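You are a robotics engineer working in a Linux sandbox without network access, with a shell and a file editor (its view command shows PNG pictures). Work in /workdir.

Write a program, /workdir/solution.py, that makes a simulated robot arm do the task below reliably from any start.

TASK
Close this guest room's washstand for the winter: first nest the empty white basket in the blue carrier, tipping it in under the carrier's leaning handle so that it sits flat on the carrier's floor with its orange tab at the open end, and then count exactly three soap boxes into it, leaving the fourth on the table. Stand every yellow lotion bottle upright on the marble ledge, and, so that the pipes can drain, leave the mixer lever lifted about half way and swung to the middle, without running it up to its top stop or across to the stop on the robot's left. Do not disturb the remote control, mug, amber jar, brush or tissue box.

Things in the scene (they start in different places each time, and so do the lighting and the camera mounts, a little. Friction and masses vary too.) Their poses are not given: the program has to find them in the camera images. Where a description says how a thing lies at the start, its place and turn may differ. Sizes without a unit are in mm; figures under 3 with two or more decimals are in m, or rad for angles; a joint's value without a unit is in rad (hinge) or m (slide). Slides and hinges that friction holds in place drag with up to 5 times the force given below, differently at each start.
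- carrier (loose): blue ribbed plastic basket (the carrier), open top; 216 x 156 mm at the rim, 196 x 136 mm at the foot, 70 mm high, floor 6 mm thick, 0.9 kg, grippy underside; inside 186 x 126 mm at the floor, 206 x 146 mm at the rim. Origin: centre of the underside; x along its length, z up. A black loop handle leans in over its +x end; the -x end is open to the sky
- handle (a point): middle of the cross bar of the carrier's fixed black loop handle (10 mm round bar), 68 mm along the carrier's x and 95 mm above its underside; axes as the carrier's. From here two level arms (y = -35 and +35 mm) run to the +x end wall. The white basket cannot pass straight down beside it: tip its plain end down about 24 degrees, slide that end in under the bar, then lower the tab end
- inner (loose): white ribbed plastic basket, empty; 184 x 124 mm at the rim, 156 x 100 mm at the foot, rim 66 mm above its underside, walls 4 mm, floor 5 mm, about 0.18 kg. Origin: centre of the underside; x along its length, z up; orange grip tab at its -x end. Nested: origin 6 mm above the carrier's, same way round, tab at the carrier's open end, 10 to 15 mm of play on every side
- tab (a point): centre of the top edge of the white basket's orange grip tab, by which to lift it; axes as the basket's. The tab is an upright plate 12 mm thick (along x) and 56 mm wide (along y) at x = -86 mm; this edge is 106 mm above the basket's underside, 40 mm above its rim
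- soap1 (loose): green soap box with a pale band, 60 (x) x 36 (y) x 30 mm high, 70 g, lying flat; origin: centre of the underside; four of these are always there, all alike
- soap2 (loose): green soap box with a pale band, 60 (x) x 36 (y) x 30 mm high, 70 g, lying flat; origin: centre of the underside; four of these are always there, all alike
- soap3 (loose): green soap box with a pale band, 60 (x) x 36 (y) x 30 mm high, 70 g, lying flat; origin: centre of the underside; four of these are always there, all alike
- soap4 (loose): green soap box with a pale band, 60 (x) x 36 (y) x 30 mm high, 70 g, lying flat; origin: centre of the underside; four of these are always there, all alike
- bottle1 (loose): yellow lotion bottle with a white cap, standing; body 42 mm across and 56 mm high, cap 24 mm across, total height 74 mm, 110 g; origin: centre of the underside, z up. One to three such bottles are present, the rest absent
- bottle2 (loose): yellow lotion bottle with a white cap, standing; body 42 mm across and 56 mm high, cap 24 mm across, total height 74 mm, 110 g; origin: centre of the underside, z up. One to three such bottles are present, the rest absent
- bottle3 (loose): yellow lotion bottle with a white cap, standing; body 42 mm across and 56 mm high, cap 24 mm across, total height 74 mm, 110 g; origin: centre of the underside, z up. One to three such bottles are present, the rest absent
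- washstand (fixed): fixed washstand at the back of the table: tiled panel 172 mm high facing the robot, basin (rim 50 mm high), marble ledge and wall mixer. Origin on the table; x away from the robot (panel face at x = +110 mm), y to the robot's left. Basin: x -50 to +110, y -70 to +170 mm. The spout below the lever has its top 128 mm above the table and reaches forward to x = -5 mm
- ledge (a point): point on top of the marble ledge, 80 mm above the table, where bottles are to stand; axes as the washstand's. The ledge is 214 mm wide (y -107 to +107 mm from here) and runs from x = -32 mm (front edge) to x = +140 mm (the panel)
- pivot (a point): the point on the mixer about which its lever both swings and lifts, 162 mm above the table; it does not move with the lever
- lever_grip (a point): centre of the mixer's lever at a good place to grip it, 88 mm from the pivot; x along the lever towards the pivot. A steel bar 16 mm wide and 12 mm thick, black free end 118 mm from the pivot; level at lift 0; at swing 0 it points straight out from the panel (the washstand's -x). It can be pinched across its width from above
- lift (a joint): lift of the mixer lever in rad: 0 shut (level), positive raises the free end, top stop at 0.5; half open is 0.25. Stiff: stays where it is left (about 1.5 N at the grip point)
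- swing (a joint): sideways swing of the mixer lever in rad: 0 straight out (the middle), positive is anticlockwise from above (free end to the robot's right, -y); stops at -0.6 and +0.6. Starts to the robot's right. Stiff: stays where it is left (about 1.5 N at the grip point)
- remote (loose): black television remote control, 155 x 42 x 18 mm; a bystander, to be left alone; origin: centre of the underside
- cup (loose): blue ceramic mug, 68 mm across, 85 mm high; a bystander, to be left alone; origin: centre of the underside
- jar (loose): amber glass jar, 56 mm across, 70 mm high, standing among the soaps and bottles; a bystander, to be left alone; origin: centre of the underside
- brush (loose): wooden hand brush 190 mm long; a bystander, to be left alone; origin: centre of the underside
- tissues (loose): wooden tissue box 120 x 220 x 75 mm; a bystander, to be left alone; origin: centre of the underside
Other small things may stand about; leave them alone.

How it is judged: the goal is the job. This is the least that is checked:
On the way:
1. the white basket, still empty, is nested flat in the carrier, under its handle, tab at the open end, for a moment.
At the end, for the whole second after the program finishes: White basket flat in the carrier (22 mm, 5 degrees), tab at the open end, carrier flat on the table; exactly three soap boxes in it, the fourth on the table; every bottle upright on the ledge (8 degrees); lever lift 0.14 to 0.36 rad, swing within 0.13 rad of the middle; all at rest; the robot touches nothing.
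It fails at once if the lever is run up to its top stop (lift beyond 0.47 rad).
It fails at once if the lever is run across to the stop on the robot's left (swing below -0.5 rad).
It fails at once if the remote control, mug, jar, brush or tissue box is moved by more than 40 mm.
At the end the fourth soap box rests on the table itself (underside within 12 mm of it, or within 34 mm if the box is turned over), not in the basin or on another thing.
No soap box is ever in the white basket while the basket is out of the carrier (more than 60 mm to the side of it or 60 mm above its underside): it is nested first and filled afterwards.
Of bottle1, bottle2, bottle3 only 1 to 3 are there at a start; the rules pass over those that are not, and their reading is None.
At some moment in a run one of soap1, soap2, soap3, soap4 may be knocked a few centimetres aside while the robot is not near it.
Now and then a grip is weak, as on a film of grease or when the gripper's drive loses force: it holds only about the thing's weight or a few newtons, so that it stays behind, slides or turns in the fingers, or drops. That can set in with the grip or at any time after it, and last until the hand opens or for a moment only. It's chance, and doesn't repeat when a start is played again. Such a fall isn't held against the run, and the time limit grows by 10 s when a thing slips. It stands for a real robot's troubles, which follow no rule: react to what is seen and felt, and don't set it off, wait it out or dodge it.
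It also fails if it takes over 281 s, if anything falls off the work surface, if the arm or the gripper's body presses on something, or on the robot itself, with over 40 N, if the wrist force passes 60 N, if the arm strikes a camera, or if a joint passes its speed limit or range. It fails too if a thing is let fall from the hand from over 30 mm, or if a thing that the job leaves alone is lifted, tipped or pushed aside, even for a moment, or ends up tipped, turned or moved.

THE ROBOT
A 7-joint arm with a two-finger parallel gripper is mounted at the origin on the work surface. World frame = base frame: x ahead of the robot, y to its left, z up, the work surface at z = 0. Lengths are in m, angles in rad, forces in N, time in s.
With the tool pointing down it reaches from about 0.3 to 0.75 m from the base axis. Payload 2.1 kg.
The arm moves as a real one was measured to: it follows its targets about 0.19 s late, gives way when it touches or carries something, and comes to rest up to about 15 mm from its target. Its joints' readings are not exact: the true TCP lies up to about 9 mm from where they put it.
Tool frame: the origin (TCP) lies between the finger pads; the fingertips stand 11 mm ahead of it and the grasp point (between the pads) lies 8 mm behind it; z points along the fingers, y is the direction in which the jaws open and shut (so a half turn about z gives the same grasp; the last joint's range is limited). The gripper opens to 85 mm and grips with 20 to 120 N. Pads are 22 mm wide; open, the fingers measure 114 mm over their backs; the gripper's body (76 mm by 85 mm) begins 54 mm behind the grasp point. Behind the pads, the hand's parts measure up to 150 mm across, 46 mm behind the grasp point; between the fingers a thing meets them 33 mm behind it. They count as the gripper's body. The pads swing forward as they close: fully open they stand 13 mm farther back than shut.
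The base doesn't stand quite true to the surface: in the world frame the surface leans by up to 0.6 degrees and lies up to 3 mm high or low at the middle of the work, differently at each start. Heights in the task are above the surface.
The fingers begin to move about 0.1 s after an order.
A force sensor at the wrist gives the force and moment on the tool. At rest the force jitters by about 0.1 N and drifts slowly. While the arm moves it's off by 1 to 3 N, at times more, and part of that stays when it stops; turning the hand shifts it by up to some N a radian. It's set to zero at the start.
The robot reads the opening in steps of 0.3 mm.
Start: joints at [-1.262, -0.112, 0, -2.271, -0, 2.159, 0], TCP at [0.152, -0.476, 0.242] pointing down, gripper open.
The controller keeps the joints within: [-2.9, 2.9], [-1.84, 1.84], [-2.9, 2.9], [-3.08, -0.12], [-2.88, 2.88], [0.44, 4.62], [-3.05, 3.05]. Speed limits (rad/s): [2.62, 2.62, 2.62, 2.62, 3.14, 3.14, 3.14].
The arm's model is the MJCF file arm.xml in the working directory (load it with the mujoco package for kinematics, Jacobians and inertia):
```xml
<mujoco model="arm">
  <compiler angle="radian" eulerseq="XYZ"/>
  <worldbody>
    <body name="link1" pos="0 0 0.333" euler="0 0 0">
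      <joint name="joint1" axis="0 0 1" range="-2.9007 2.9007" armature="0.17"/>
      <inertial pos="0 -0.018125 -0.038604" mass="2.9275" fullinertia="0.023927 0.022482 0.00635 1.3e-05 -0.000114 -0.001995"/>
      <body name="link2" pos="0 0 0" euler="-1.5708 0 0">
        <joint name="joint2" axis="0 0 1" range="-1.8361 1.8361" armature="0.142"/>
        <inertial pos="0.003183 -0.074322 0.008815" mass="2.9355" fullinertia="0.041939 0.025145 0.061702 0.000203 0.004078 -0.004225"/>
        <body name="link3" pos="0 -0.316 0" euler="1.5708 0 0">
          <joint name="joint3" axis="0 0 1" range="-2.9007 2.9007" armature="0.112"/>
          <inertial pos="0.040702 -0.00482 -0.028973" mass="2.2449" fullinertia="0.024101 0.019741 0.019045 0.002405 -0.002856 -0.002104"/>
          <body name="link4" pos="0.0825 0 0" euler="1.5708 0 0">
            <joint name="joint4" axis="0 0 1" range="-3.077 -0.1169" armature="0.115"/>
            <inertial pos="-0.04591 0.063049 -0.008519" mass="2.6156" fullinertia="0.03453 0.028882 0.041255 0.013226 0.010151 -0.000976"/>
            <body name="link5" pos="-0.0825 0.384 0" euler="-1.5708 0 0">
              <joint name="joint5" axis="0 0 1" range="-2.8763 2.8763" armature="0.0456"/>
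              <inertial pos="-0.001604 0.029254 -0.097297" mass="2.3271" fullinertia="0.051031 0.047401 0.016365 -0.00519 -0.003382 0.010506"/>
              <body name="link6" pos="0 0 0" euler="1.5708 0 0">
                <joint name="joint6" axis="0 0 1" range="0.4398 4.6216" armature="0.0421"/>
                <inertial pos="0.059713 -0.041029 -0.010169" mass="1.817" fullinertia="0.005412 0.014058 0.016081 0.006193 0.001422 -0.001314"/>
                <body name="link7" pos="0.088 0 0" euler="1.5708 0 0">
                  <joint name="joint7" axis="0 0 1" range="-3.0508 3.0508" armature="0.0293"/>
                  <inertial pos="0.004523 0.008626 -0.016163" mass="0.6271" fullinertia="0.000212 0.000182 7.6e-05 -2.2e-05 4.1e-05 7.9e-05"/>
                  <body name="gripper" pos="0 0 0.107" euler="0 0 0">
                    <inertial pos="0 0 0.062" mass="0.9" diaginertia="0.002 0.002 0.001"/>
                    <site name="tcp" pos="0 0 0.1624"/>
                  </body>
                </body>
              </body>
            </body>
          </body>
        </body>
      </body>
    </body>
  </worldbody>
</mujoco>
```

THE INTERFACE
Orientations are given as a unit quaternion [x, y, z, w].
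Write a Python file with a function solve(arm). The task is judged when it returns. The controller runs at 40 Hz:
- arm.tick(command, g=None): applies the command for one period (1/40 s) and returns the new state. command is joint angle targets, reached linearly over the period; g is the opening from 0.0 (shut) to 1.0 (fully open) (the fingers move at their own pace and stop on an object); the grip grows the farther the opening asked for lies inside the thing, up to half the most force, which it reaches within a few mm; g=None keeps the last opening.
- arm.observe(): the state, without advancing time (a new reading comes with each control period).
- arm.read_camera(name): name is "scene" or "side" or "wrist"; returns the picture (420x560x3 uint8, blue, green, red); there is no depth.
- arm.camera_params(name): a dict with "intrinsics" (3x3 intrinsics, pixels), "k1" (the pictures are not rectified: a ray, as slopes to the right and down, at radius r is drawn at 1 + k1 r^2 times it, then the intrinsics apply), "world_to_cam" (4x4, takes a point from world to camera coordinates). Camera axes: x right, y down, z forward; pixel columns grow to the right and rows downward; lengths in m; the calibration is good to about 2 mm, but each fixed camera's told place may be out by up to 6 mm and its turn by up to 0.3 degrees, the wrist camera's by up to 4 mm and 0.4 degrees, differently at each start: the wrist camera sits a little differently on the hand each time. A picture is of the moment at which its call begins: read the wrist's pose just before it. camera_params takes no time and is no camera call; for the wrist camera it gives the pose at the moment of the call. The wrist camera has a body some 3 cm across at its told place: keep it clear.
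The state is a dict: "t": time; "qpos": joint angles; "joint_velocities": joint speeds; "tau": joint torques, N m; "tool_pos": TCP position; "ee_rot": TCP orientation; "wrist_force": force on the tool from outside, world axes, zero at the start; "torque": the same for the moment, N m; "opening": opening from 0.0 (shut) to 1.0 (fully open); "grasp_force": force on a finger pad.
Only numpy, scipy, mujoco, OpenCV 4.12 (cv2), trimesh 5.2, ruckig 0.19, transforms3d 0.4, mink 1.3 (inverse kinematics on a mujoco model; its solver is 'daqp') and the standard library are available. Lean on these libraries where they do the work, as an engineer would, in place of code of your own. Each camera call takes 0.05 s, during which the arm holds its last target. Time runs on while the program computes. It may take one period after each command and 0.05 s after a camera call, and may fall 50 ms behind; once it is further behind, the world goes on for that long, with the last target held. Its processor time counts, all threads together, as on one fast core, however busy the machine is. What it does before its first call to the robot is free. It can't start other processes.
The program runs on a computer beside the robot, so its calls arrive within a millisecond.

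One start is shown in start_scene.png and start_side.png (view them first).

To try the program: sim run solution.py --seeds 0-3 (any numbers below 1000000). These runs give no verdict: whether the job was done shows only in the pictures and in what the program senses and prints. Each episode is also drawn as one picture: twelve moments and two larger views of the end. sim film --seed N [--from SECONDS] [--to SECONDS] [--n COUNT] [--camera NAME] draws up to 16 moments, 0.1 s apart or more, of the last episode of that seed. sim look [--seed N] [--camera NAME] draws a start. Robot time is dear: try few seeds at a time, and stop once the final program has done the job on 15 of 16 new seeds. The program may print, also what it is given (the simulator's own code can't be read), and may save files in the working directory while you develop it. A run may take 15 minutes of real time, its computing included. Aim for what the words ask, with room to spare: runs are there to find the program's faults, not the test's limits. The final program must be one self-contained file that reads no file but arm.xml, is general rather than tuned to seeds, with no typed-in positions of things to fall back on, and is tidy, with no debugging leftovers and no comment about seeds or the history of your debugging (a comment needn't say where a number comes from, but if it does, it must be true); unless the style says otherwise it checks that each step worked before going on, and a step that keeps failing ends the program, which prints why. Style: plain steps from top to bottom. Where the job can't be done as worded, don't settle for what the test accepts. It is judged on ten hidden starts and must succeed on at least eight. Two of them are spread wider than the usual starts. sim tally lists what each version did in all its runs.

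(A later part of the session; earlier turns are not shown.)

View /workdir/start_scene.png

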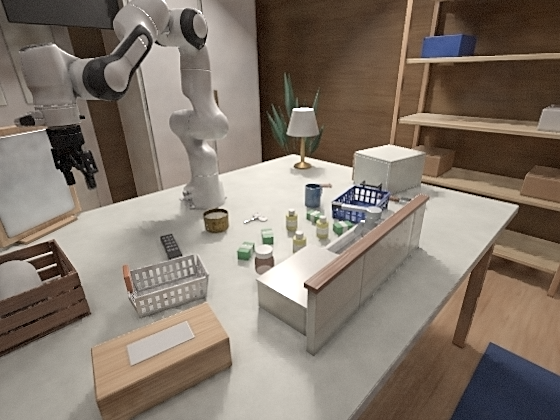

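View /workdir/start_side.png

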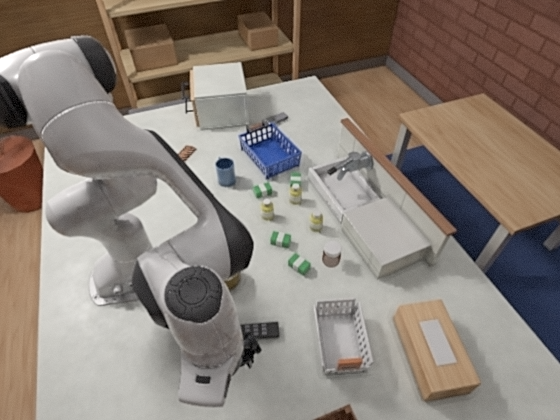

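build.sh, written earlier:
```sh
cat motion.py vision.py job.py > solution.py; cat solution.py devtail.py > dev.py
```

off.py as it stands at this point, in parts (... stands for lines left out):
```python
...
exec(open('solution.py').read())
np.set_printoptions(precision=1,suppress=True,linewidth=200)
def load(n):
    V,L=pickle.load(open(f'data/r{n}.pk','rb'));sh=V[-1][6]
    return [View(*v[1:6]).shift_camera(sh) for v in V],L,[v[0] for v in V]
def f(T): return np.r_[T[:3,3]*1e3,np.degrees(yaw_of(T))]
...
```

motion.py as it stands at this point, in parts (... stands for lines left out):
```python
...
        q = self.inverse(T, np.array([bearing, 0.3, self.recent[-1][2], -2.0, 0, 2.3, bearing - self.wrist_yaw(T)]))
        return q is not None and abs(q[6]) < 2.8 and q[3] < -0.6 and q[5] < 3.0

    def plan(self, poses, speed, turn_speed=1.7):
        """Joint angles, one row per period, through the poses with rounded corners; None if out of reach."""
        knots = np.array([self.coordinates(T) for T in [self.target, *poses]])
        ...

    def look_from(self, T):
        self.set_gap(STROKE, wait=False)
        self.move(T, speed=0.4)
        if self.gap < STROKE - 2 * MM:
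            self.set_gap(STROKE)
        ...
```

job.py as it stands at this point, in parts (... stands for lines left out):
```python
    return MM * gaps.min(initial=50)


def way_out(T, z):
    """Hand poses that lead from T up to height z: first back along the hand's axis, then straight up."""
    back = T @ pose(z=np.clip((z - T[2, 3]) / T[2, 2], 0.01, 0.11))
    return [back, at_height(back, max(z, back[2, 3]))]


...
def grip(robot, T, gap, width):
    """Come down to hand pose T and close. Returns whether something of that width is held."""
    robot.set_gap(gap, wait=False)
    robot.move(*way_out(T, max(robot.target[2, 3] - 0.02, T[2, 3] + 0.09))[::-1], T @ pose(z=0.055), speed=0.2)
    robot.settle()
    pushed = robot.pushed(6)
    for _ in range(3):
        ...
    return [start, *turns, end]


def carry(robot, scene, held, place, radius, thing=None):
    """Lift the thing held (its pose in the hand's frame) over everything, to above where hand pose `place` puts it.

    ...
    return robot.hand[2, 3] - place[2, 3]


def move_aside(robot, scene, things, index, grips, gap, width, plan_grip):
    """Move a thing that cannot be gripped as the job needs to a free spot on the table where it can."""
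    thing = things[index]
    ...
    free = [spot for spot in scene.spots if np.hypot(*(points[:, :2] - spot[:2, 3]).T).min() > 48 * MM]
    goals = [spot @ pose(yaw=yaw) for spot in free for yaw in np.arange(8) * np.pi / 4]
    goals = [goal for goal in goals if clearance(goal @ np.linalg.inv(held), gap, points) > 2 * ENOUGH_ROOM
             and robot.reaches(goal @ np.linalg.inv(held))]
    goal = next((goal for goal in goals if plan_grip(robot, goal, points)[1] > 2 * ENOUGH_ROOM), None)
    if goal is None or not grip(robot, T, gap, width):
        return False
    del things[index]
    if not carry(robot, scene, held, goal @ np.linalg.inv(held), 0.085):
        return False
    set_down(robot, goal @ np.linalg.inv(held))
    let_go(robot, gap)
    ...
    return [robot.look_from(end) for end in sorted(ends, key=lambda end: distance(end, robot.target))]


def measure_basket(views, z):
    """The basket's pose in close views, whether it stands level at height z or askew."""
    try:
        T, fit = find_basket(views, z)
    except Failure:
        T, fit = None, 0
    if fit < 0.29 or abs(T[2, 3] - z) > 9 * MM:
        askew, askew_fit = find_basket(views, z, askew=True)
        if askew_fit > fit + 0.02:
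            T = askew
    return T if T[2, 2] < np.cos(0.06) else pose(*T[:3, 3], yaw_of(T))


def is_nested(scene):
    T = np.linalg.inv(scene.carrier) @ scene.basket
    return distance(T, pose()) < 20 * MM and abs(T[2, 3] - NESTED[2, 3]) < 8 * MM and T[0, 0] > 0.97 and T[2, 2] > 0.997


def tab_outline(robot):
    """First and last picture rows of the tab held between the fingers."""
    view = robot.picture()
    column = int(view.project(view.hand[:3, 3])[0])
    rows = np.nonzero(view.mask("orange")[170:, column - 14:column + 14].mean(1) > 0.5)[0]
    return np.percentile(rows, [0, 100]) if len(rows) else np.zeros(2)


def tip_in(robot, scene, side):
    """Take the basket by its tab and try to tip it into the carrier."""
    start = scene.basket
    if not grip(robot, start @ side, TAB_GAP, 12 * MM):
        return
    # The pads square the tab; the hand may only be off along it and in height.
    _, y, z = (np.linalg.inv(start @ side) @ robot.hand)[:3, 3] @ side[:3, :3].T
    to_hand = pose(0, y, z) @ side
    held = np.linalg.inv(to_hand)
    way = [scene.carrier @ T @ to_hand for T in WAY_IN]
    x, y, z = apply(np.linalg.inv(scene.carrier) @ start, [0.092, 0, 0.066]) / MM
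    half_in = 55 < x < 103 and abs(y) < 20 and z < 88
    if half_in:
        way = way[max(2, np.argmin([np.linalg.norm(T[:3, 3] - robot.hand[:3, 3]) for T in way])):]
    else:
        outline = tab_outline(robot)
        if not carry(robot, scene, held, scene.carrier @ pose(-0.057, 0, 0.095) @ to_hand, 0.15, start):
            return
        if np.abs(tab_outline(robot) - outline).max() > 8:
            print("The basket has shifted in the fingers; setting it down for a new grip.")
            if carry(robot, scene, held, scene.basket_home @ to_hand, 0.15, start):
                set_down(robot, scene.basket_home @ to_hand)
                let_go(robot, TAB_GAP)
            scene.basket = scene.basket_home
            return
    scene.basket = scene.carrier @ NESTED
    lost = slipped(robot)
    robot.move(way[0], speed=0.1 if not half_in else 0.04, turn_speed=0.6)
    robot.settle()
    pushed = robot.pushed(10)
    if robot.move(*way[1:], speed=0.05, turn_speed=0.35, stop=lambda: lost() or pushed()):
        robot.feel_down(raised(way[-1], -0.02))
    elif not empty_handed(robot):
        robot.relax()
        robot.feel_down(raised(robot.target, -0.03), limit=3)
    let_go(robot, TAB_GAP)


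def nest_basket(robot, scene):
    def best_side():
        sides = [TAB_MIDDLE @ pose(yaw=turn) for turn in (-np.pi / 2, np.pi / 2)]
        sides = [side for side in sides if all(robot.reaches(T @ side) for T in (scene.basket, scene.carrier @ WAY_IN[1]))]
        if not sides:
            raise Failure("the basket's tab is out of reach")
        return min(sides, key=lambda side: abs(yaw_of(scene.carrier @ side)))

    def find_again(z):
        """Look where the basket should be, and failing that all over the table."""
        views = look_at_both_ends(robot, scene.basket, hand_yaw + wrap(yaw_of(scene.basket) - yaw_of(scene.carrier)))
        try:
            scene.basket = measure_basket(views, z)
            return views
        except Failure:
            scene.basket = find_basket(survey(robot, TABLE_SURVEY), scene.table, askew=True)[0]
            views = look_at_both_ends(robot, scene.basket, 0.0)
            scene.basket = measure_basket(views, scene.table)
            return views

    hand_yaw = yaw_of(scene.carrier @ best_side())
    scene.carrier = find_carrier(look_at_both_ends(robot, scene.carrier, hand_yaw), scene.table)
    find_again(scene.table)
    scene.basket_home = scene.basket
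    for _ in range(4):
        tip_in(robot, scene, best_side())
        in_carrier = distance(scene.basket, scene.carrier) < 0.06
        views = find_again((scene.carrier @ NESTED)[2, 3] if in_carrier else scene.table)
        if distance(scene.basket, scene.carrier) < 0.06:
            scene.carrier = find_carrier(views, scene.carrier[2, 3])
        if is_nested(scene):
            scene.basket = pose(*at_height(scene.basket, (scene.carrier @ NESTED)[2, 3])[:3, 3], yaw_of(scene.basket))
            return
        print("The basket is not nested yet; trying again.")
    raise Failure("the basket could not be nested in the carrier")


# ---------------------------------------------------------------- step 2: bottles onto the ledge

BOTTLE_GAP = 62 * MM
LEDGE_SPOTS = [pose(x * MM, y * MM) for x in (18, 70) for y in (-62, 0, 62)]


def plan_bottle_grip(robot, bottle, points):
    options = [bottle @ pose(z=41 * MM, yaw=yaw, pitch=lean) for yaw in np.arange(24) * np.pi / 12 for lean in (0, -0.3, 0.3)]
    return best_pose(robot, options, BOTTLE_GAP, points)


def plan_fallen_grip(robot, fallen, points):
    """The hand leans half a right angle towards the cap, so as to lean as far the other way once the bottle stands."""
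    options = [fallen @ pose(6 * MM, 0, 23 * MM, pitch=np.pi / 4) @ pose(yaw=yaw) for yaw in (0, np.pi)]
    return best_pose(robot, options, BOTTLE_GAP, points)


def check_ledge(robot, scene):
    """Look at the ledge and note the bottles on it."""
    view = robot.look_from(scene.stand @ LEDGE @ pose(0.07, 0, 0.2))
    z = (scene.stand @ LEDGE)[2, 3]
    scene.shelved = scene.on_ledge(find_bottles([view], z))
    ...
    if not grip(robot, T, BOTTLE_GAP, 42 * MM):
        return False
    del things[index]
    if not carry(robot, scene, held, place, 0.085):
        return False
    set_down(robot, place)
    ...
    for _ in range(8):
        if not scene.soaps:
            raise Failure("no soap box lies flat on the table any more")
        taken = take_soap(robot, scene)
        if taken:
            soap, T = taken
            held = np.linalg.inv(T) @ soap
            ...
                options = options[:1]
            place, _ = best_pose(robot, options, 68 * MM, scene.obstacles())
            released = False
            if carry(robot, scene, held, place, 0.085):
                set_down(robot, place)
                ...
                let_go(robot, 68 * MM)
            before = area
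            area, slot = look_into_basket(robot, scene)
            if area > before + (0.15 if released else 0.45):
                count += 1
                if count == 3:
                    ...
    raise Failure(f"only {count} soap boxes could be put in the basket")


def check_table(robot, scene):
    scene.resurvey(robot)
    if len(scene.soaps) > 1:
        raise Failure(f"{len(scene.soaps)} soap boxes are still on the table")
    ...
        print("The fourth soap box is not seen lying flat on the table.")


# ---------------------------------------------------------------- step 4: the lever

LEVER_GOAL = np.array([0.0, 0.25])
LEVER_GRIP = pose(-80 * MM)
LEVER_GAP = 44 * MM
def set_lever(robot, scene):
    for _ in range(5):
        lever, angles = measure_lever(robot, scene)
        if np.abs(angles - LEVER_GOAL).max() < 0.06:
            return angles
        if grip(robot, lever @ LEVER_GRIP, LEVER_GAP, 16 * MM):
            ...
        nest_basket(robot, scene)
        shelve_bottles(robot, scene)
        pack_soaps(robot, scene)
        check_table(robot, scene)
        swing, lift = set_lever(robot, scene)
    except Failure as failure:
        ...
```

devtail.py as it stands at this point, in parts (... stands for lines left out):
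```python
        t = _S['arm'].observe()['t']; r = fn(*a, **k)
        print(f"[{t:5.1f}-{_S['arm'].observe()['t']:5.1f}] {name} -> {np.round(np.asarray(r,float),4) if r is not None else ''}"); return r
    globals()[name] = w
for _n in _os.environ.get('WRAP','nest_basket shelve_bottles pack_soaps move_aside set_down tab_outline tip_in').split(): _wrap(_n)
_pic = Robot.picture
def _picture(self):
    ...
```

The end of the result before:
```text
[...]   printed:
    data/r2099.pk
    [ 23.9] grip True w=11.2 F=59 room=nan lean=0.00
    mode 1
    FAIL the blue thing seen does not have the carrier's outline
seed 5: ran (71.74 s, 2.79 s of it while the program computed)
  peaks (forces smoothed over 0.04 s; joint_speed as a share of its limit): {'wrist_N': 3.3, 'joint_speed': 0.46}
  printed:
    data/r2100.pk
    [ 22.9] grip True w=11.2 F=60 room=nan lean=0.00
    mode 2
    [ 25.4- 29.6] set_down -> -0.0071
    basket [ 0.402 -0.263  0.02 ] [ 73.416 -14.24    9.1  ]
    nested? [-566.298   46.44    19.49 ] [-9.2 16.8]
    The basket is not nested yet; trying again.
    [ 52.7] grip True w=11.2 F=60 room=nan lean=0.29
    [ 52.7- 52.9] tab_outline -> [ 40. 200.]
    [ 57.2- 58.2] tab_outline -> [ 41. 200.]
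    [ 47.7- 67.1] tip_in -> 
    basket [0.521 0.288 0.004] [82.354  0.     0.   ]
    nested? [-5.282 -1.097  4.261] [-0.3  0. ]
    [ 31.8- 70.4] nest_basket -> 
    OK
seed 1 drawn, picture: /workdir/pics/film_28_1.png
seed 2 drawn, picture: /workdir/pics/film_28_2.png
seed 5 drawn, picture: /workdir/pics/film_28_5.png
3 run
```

```bash
cd /workdir; wc -l motion.py vision.py job.py; python - <<'E'
import pickle,cv2,numpy as np
I=[]
for n,idx in [(2101,[-2,-1]),(2099,[-2,-1]),(2100,[-8,-7,-6,-5]),(32536,[-4,-3,-2,-1])]:
    V,L=pickle.load(open(f'data/r{n}.pk','rb'));I+=[cv2.putText(cv2.convertScaleAbs(V[i][1],alpha=1.25),f'{n} {i} t={V[i][0]:.1f}',(5,20),0,.7,(0,0,255),2) for i in idx]
cv2.imwrite('m.png',np.vstack([np.hstack(I[i:i+4]) for i in range(0,len(I),4)]))
E
```

View /workdir/m.png

View /workdir/pics/film_25_2.png

```text
  272 motion.py
  439 vision.py
  625 job.py
 1336 total
```

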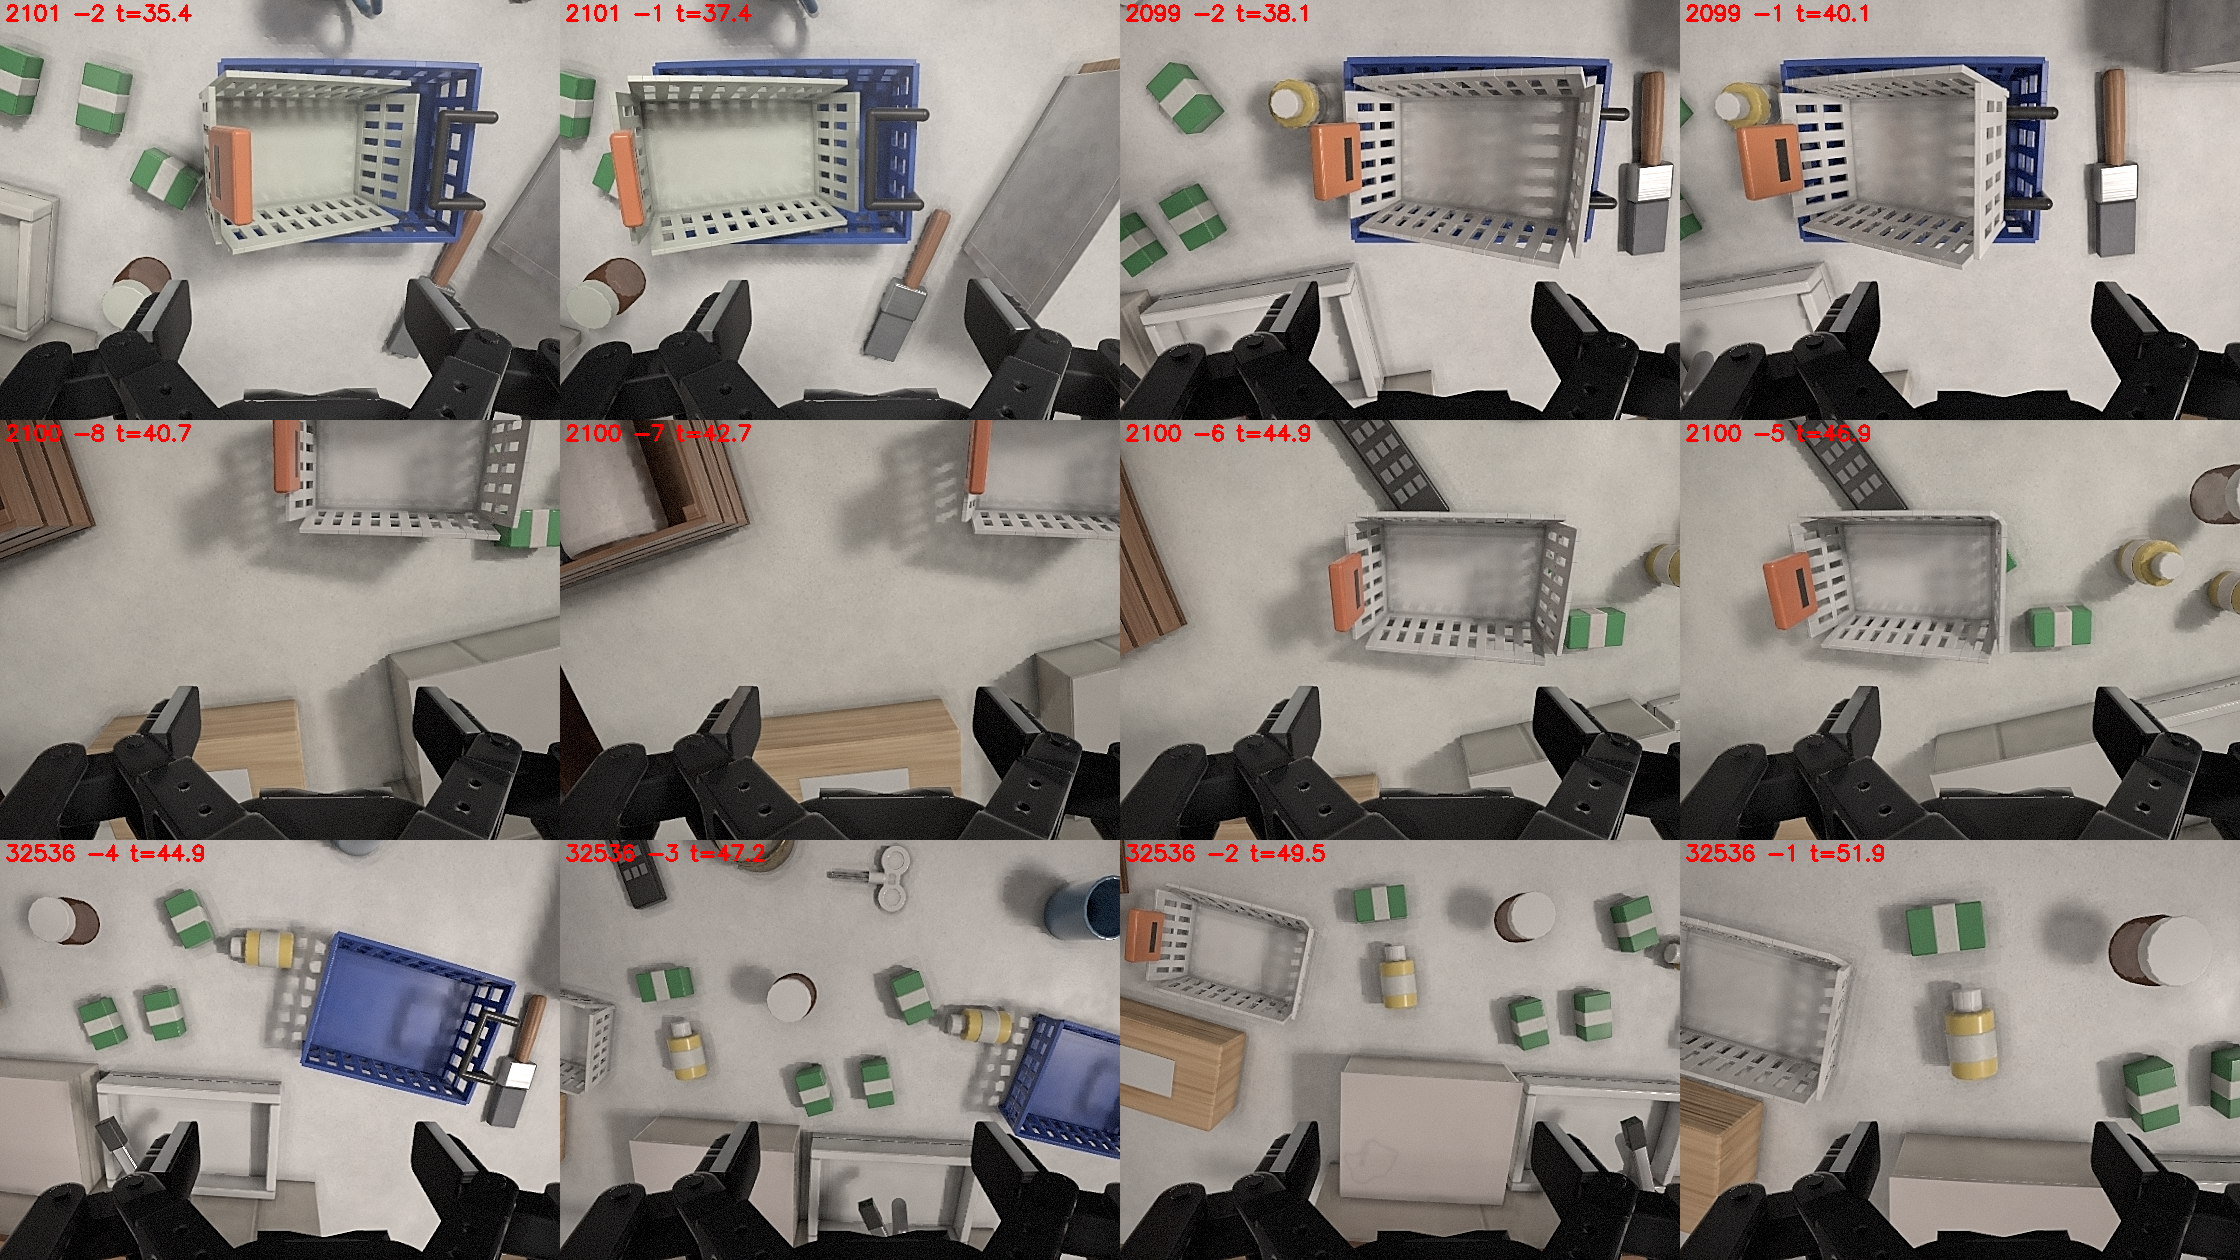

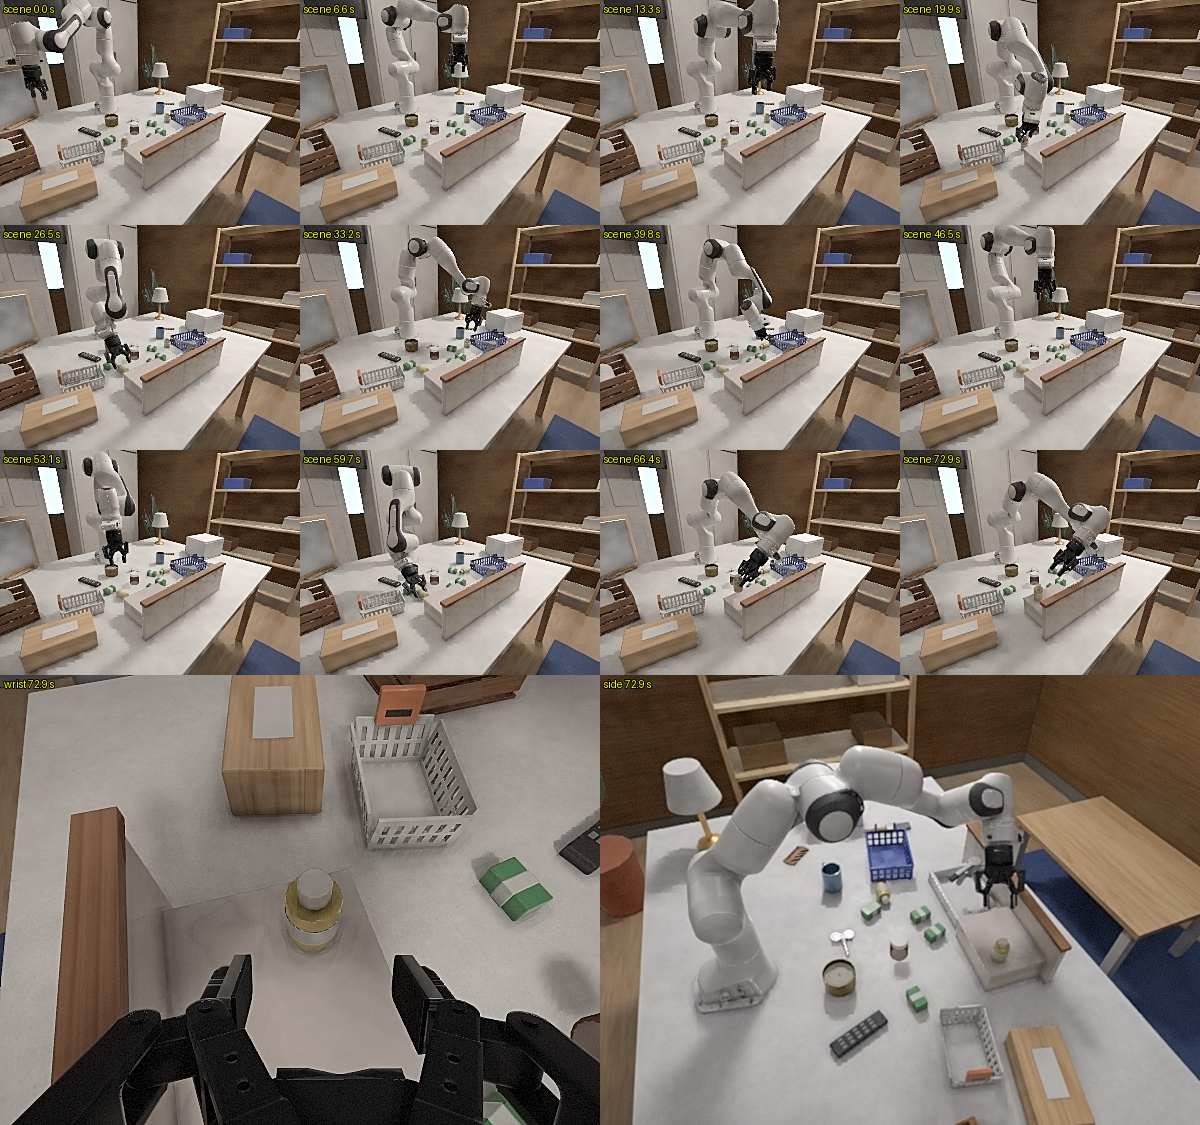

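```bash
cd /workdir; python - <<'E'
s=open('motion.py').read()
a=s.index("    def plan(self");b=s.index("    def brake")
s=s[:a]+'''    def plan(self, poses, speed, turn_speed):
        """Joint angles, one row per period, through the poses with rounded corners; None if the arm cannot follow."""
        knots = np.array([self.coordinates(T) for T in [self.target, *poses]])
        steps = np.diff(knots, axis=0)
        spans = np.maximum(np.linalg.norm(steps[:, :3], axis=1) / speed, np.abs(steps[:, 3:]).max(1) / turn_speed)
        times = np.r_[0, np.cumsum(spans + 1e-4)]
        window = np.hanning(int((0.3 + 1.2 * speed + 0.15 * min(np.abs(steps[:, 3:]).max(), 1)) / DT) + 2)
        t = np.arange(1 - len(window), np.ceil(times[-1] / DT) + len(window)) * DT
        path = np.array([np.convolve(np.interp(t, times, k), window / window.sum(), "valid") for k in knots.T]).T
        rows = [self.recent[-1]]
        for p in path[1:]:
            rows.append(self.inverse(pose(*p), rows[-1]))
            if rows[-1] is None:
                return None
        if np.abs(np.diff(rows, axis=0)).max() / DT > 2.0:
            return self.plan(poses, 0.6 * speed, 0.6 * turn_speed) if turn_speed > 0.5 else None
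        return np.array(rows[1:])

    def detour(self, poses):
        """The same way, but with its turns made, hand upright, half way out from the base."""
        way = []
        for A, B in zip([self.target, *poses], poses):
            a, b = self.coordinates(A), self.coordinates(B)
            if np.abs(a[3:] - b[3:]).max() > 0.2:
                middle = (a[:2] + b[:2]) / 2
                place = [*(0.48 * middle / np.linalg.norm(middle)), max(a[2], b[2]) + 0.03]
                way += [pose(*place, *turn) for turn in (a[3:], a[3:4], b[3:4], b[3:])]
            way.append(B)
        return way

    def move(self, *poses, speed=0.3, turn_speed=1.7, stop=None, integrate=True, may_detour=False):
        """Move through the poses. Returns False if stop() ended the move early."""
        rows = self.plan(poses, speed, turn_speed)
        if rows is None and may_detour:
            rows = self.plan(self.detour(poses), speed, turn_speed)
        if rows is None:
            raise Failure(f"the way to {poses[-1][:3, 3].round(3)} is out of the arm's reach")
        for i, q in enumerate(rows):
            self.step(q, integrate)
            if stop and stop():
                self.brake(rows[i:])
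                return False
        return True

'''+s[b:]
s=s.replace("self.move(T, speed=0.4)","self.move(T, speed=0.4, may_detour=True)")
open('motion.py','w').write(s)

s=open('job.py').read()
s=s.replace("T @ pose(z=0.055), speed=0.2)","T @ pose(z=0.055),\n               speed=0.2, may_detour=True)")
s=s.replace('''def way_out(T, z):
    """Hand poses that lead from T up to height z: first back along the hand's axis, then straight up."""
    back = T @ pose(z=np.clip((z - T[2, 3]) / T[2, 2], 0.01, 0.11))
''','''def way_out(T, z, along_axis=0.11):
    """Hand poses that lead from T up to height z: first back along the hand's axis, then straight up."""
    back = T @ pose(z=np.clip((z - T[2, 3]) / T[2, 2], 0, along_axis))
''')
a=s.index("def carry(");b=s.index("def move_aside")
s=s[:a]+'''def carrying_way(robot, scene, held, place, radius, margin, points, along_axis):
    """Hand poses that take the thing held over the obstacle points, to above where hand pose `place` puts it."""
    start, goal = robot.target @ held, place @ held
    way = route(scene, start[:3, 3], goal[:3, 3], radius)
    track = np.vstack([np.linspace(a, b, 25) for a, b in zip(way, way[1:])])[:, :2]
    below = (cKDTree(track).query(points[:, :2])[0] < radius - 0.035) & (points[:, 2] < 0.16)
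    height = max(points[below, 2].max(initial=0.075), goal[2, 3]) + margin + min(0.1 * np.hypot(*start[:2, 2]), 0.04)
    lift = way_out(robot.target, robot.target[2, 3] + height - start[2, 3], along_axis)
    last = raised(place, height - goal[2, 3])
    first_turn, last_turn = robot.coordinates(lift[-1])[3:], robot.coordinates(last)[3:]
    covered = np.cumsum(np.linalg.norm(np.diff(way, axis=0), axis=1) + 1e-6)
    turns = []
    for point, part in zip(way[1:-1], covered / covered[-1]):
        turn = pose(0, 0, 0, *(first_turn + part * (last_turn - first_turn)))
        turns.append(pose(*([*point[:2], height] - (turn @ held)[:3, 3])) @ turn)
    return [*lift, *turns, last]


def carry(robot, scene, held, place, radius=0.085, thing=None, along_axis=0.11):
    """Carry the thing held (its pose in the hand's frame) to above hand pose `place`.

    Returns False, with the hand empty and up, if the thing falls or has to be put back."""
    points, picked, gap = scene.obstacles(thing), robot.target, robot.gap
    # A thing that has shifted in the fingers may hang lower, so it is carried on with a larger margin.
    for margin in (0.03, radius - 0.02, radius - 0.02):
        lost = slipped(robot)
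        arrived = robot.move(raised(robot.target, 0.008), speed=0.06, stop=lost)
        if arrived:
            way = carrying_way(robot, scene, held, place, radius, margin, points, along_axis)
            arrived = robot.move(*way, speed=0.22, turn_speed=1.4, stop=lost, may_detour=True)
        if arrived and not lost():
            return True
        print("The grip has slipped.")
        if empty_handed(robot):
            robot.move(*way_out(robot.target, max(LOOK_HEIGHT, robot.target[2, 3] + 0.03)), speed=0.2)
            return False
        if distance(robot.target, picked) < 0.015:
            set_down(robot, picked)
            let_go(robot, gap + 15 * MM)
            return False
    raise Failure("the thing in the hand keeps shifting in the fingers")


def set_down(robot, place):
    """Lower the thing held towards hand pose `place` until it is borne."""
    robot.hold(0.3)
    if robot.target[2, 3] > place[2, 3] + 0.04:
        if not robot.move(raised(place, 0.02), speed=0.08, stop=robot.pushed(6)):
            robot.move(raised(robot.hand, 0.008), speed=0.08)
    robot.feel_down(raised(place, -0.01))


'''+s[b:]
s=s.replace("goal @ np.linalg.inv(held), 0.085)","goal @ np.linalg.inv(held))").replace("held, place, 0.085)","held, place)")

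a=s.index("def measure_basket");b=s.index("# ---------------------------------------------------------------- step 2")
s=s[:a]+'''def measure_basket(views, z):
    """The basket's pose in close views, whether it stands level at height z or askew."""
    try:
        T, fit = find_basket(views, z)
    except Failure:
        T, fit = None, 0
    if fit < 0.28 or abs(T[2, 3] - z) > 9 * MM:
        askew, askew_fit = find_basket(views, z, askew=True)
        if askew_fit > fit + 0.02:
            T, fit = askew, askew_fit
    if fit < 0.2:
        raise Failure("the white basket was not found standing open side up")
    return T if T[2, 2] < np.cos(0.06) else pose(*T[:3, 3], yaw_of(T))


def locate_basket(robot, scene, side):
    """Measure the basket where it should be, or else search the table for it. Returns the close views."""
    for searched in (False, True):
        if searched:
            scene.basket = find_basket(survey(robot, TABLE_SURVEY), scene.table, askew=True)[0]
        in_carrier = distance(scene.basket, scene.carrier) < 0.06
        views = look_at_both_ends(robot, scene.basket, yaw_of(scene.basket @ side))
        try:
            found = measure_basket(views, (scene.carrier @ NESTED)[2, 3] if in_carrier else scene.table)
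        except Failure:
            if searched:
                raise
            continue
        moved, scene.basket = distance(found, scene.basket), found
        if moved > 0.06:
            views = look_at_both_ends(robot, found, yaw_of(found @ side))
            scene.basket = measure_basket(views, scene.table)
        return views


def is_nested(scene):
    T = np.linalg.inv(scene.carrier) @ scene.basket
    return distance(T, pose()) < 20 * MM and abs(T[2, 3] - NESTED[2, 3]) < 8 * MM and T[0, 0] > 0.97 and T[2, 2] > 0.997


def tab_side(robot, scene):
    """The hand's pose on the tab, in the basket's frame: of the two ways round, one that suits the carrier too."""
    sides = [TAB_MIDDLE @ pose(yaw=turn) for turn in (-np.pi / 2, np.pi / 2)]
    sides = [side for side in sides if all(robot.reaches(T @ side) for T in (scene.basket, scene.carrier @ WAY_IN[1]))]
    if not sides:
        raise Failure("the basket's tab is out of reach")
    return min(sides, key=lambda side: abs(yaw_of(scene.carrier @ side)))


def tab_rows(robot):
    """First and last picture rows of the tab held between the fingers."""
    view = robot.picture()
    column = int(view.project(view.hand[:3, 3])[0])
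    rows = np.nonzero(view.mask("orange")[170:, column - 14:column + 14].mean(1) > 0.5)[0]
    return np.percentile(rows, [0, 100]) if len(rows) else np.zeros(2)


def bring_basket(robot, scene, to_hand, home):
    """Carry the gripped basket to above the carrier. Returns whether it got there, sitting as it was gripped."""
    held, rows = np.linalg.inv(to_hand), tab_rows(robot)
    if carry(robot, scene, held, scene.carrier @ pose(-0.057, 0, 0.095) @ to_hand, 0.15, scene.basket, along_axis=0):
        if np.abs(tab_rows(robot) - rows).max() < 9:
            return True
        print("The basket has shifted in the fingers; setting it down for a new grip.")
        if carry(robot, scene, held, home @ to_hand, 0.15, scene.basket, along_axis=0):
            set_down(robot, home @ to_hand)
            let_go(robot, TAB_GAP)
    scene.basket = at_height(robot.target @ held, scene.table)
    return False


def tip_in(robot, scene, side, home):
    """Take the basket by its tab and try to tip it into the carrier. Leaves scene.basket where it should then be."""
    if not grip(robot, scene.basket @ side, TAB_GAP, 12 * MM):
        return
    # The pads centre and square the tab; the hand can only be off along it and in height.
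    _, y, z = apply(np.linalg.inv(scene.basket), robot.hand[:3, 3]) - side[:3, 3]
    to_hand = pose(0, y, z) @ side
    way = [scene.carrier @ T @ to_hand for T in WAY_IN]
    # A basket whose plain end is already down in the carrier joins the way in from there.
    x, y, z = apply(np.linalg.inv(scene.carrier) @ scene.basket, [0.092, 0, 0.066]) / MM
    if 20 < x < 103 and abs(y) < 20 and z < 88:
        nearest = np.argmin([np.linalg.norm(T[:3, 3] - robot.hand[:3, 3]) for T in way])
        way = way[1 if x < 58 else np.clip(nearest, 2, len(way) - 2):]
    elif not bring_basket(robot, scene, to_hand, home):
        return
    scene.basket = scene.carrier @ NESTED
    lost = slipped(robot)
    robot.move(way[0], speed=0.06, turn_speed=0.6)
    robot.hold(0.3)
    pushed = robot.pushed(10)
    if robot.move(*way[1:], speed=0.05, turn_speed=0.35, stop=lambda: lost() or pushed()):
        robot.feel_down(raised(way[-1], -0.02))
    elif not empty_handed(robot):
        robot.relax()
        robot.feel_down(raised(robot.target, -0.06), limit=3)
    let_go(robot, TAB_GAP)


def nest_basket(robot, scene):
    side = tab_side(robot, scene)
    scene.carrier = find_carrier(look_at_both_ends(robot, scene.carrier, yaw_of(scene.carrier @ side)), scene.table)
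    locate_basket(robot, scene, side)
    home = scene.basket
    for _ in range(4):
        tip_in(robot, scene, tab_side(robot, scene), home)
        views = locate_basket(robot, scene, side)
        if distance(scene.basket, scene.carrier) < 0.06:
            # The carrier may have been nudged.
            refit = fit_edges(views, CARRIER_EDGES, scene.carrier, z_spread=0.1 * MM, search=6 * MM)
            new, old = (edge_score(views, apply(T, CARRIER_EDGES), 1.0) for T in (refit, scene.carrier))
            if new > 1.2 * old:
                scene.carrier = refit
        if is_nested(scene):
            scene.basket = pose(*scene.basket[:2, 3], (scene.carrier @ NESTED)[2, 3], yaw_of(scene.basket))
            return
        print("The basket is not nested yet; trying again.")
    raise Failure("the basket could not be nested in the carrier")


'''+s[b:]
a=s.index("            if area > before + (0.15");b=s.index("# ---------------------------------------------------------------- step 4")
s=s[:a]+'''            packed = area > before + (0.15 if released else 0.45)
            count += packed
        if not packed:
            print("A soap box did not reach the basket; looking again.")
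        if not packed or count == 3:
            scene.resurvey(robot)
            count = min(count, 4 - len(scene.soaps))
        if count == 3:
            if not scene.soaps:
                print("The fourth soap box is not seen lying flat on the table.")
            return
    raise Failure(f"only {count} soap boxes could be put in the basket")


'''+s[b:]
s=s.replace("        taken = take_soap(robot, scene)\n","        taken, packed = take_soap(robot, scene), False\n").replace("        check_table(robot, scene)\n","")
s=s.replace("LEVER_GOAL = np.array([0.0, 0.25])","LEVER_GOAL = np.array([0.0, 0.26])").replace("LEVER_GOAL).max() < 0.06","LEVER_GOAL).max() < 0.065")
open('job.py','w').write(s)
s=open('devtail.py').read()
s=s.replace(" set_down tab_outline"," tab_rows").replace("_isn = ","""_sd = set_down
def set_down(robot, place):
    _sd(robot, place); print(f"[{robot.state['t']:5.1f}] set down at {(robot.hand[2,3]-place[2,3])*1e3:.1f}")
_isn = """)
open('devtail.py','w').write(s)
E
sh build.sh; cat > o2.py <<'E'
from off import *
ims=[]
for n in sys.argv[1:]:
    W,L,t=load(n);it=iter(W[:6])
    class R:
        target=pose(.15,-.47);camera_shift=0
        def look_from(s,T): s.target=T;v=next(it);return v.shift_camera(np.zeros(3))
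    S=Scene(R())
    im=np.zeros((*PLAN.shape[:2],3));c=np.zeros(PLAN.shape[:2])+1e-3
    for w in W[:6]: k=sample(w.clear,w.plan_pixels(.02));im+=sample(w.image,w.plan_pixels(.02))*k[...,None];c+=k
    im=cv2.resize(cv2.convertScaleAbs(im/c[...,None],alpha=1.3),None,fx=1.5,fy=1.5)
    for x,y,z in S.bystanders: cv2.circle(im,(int((y-PLAN_Y[0])/CELL*1.5),int((x-PLAN_X[0])/CELL*1.5)),1,(0,0,255) if z<.03 else (0,255,255),-1)
    ims.append(im)
cv2.imwrite('m.png',np.vstack([np.hstack(ims[i:i+2]) for i in range(0,len(ims),2)]))
E
python o2.py 24431 24432 24433 24434 13192 13189
```

View /workdir/m.png

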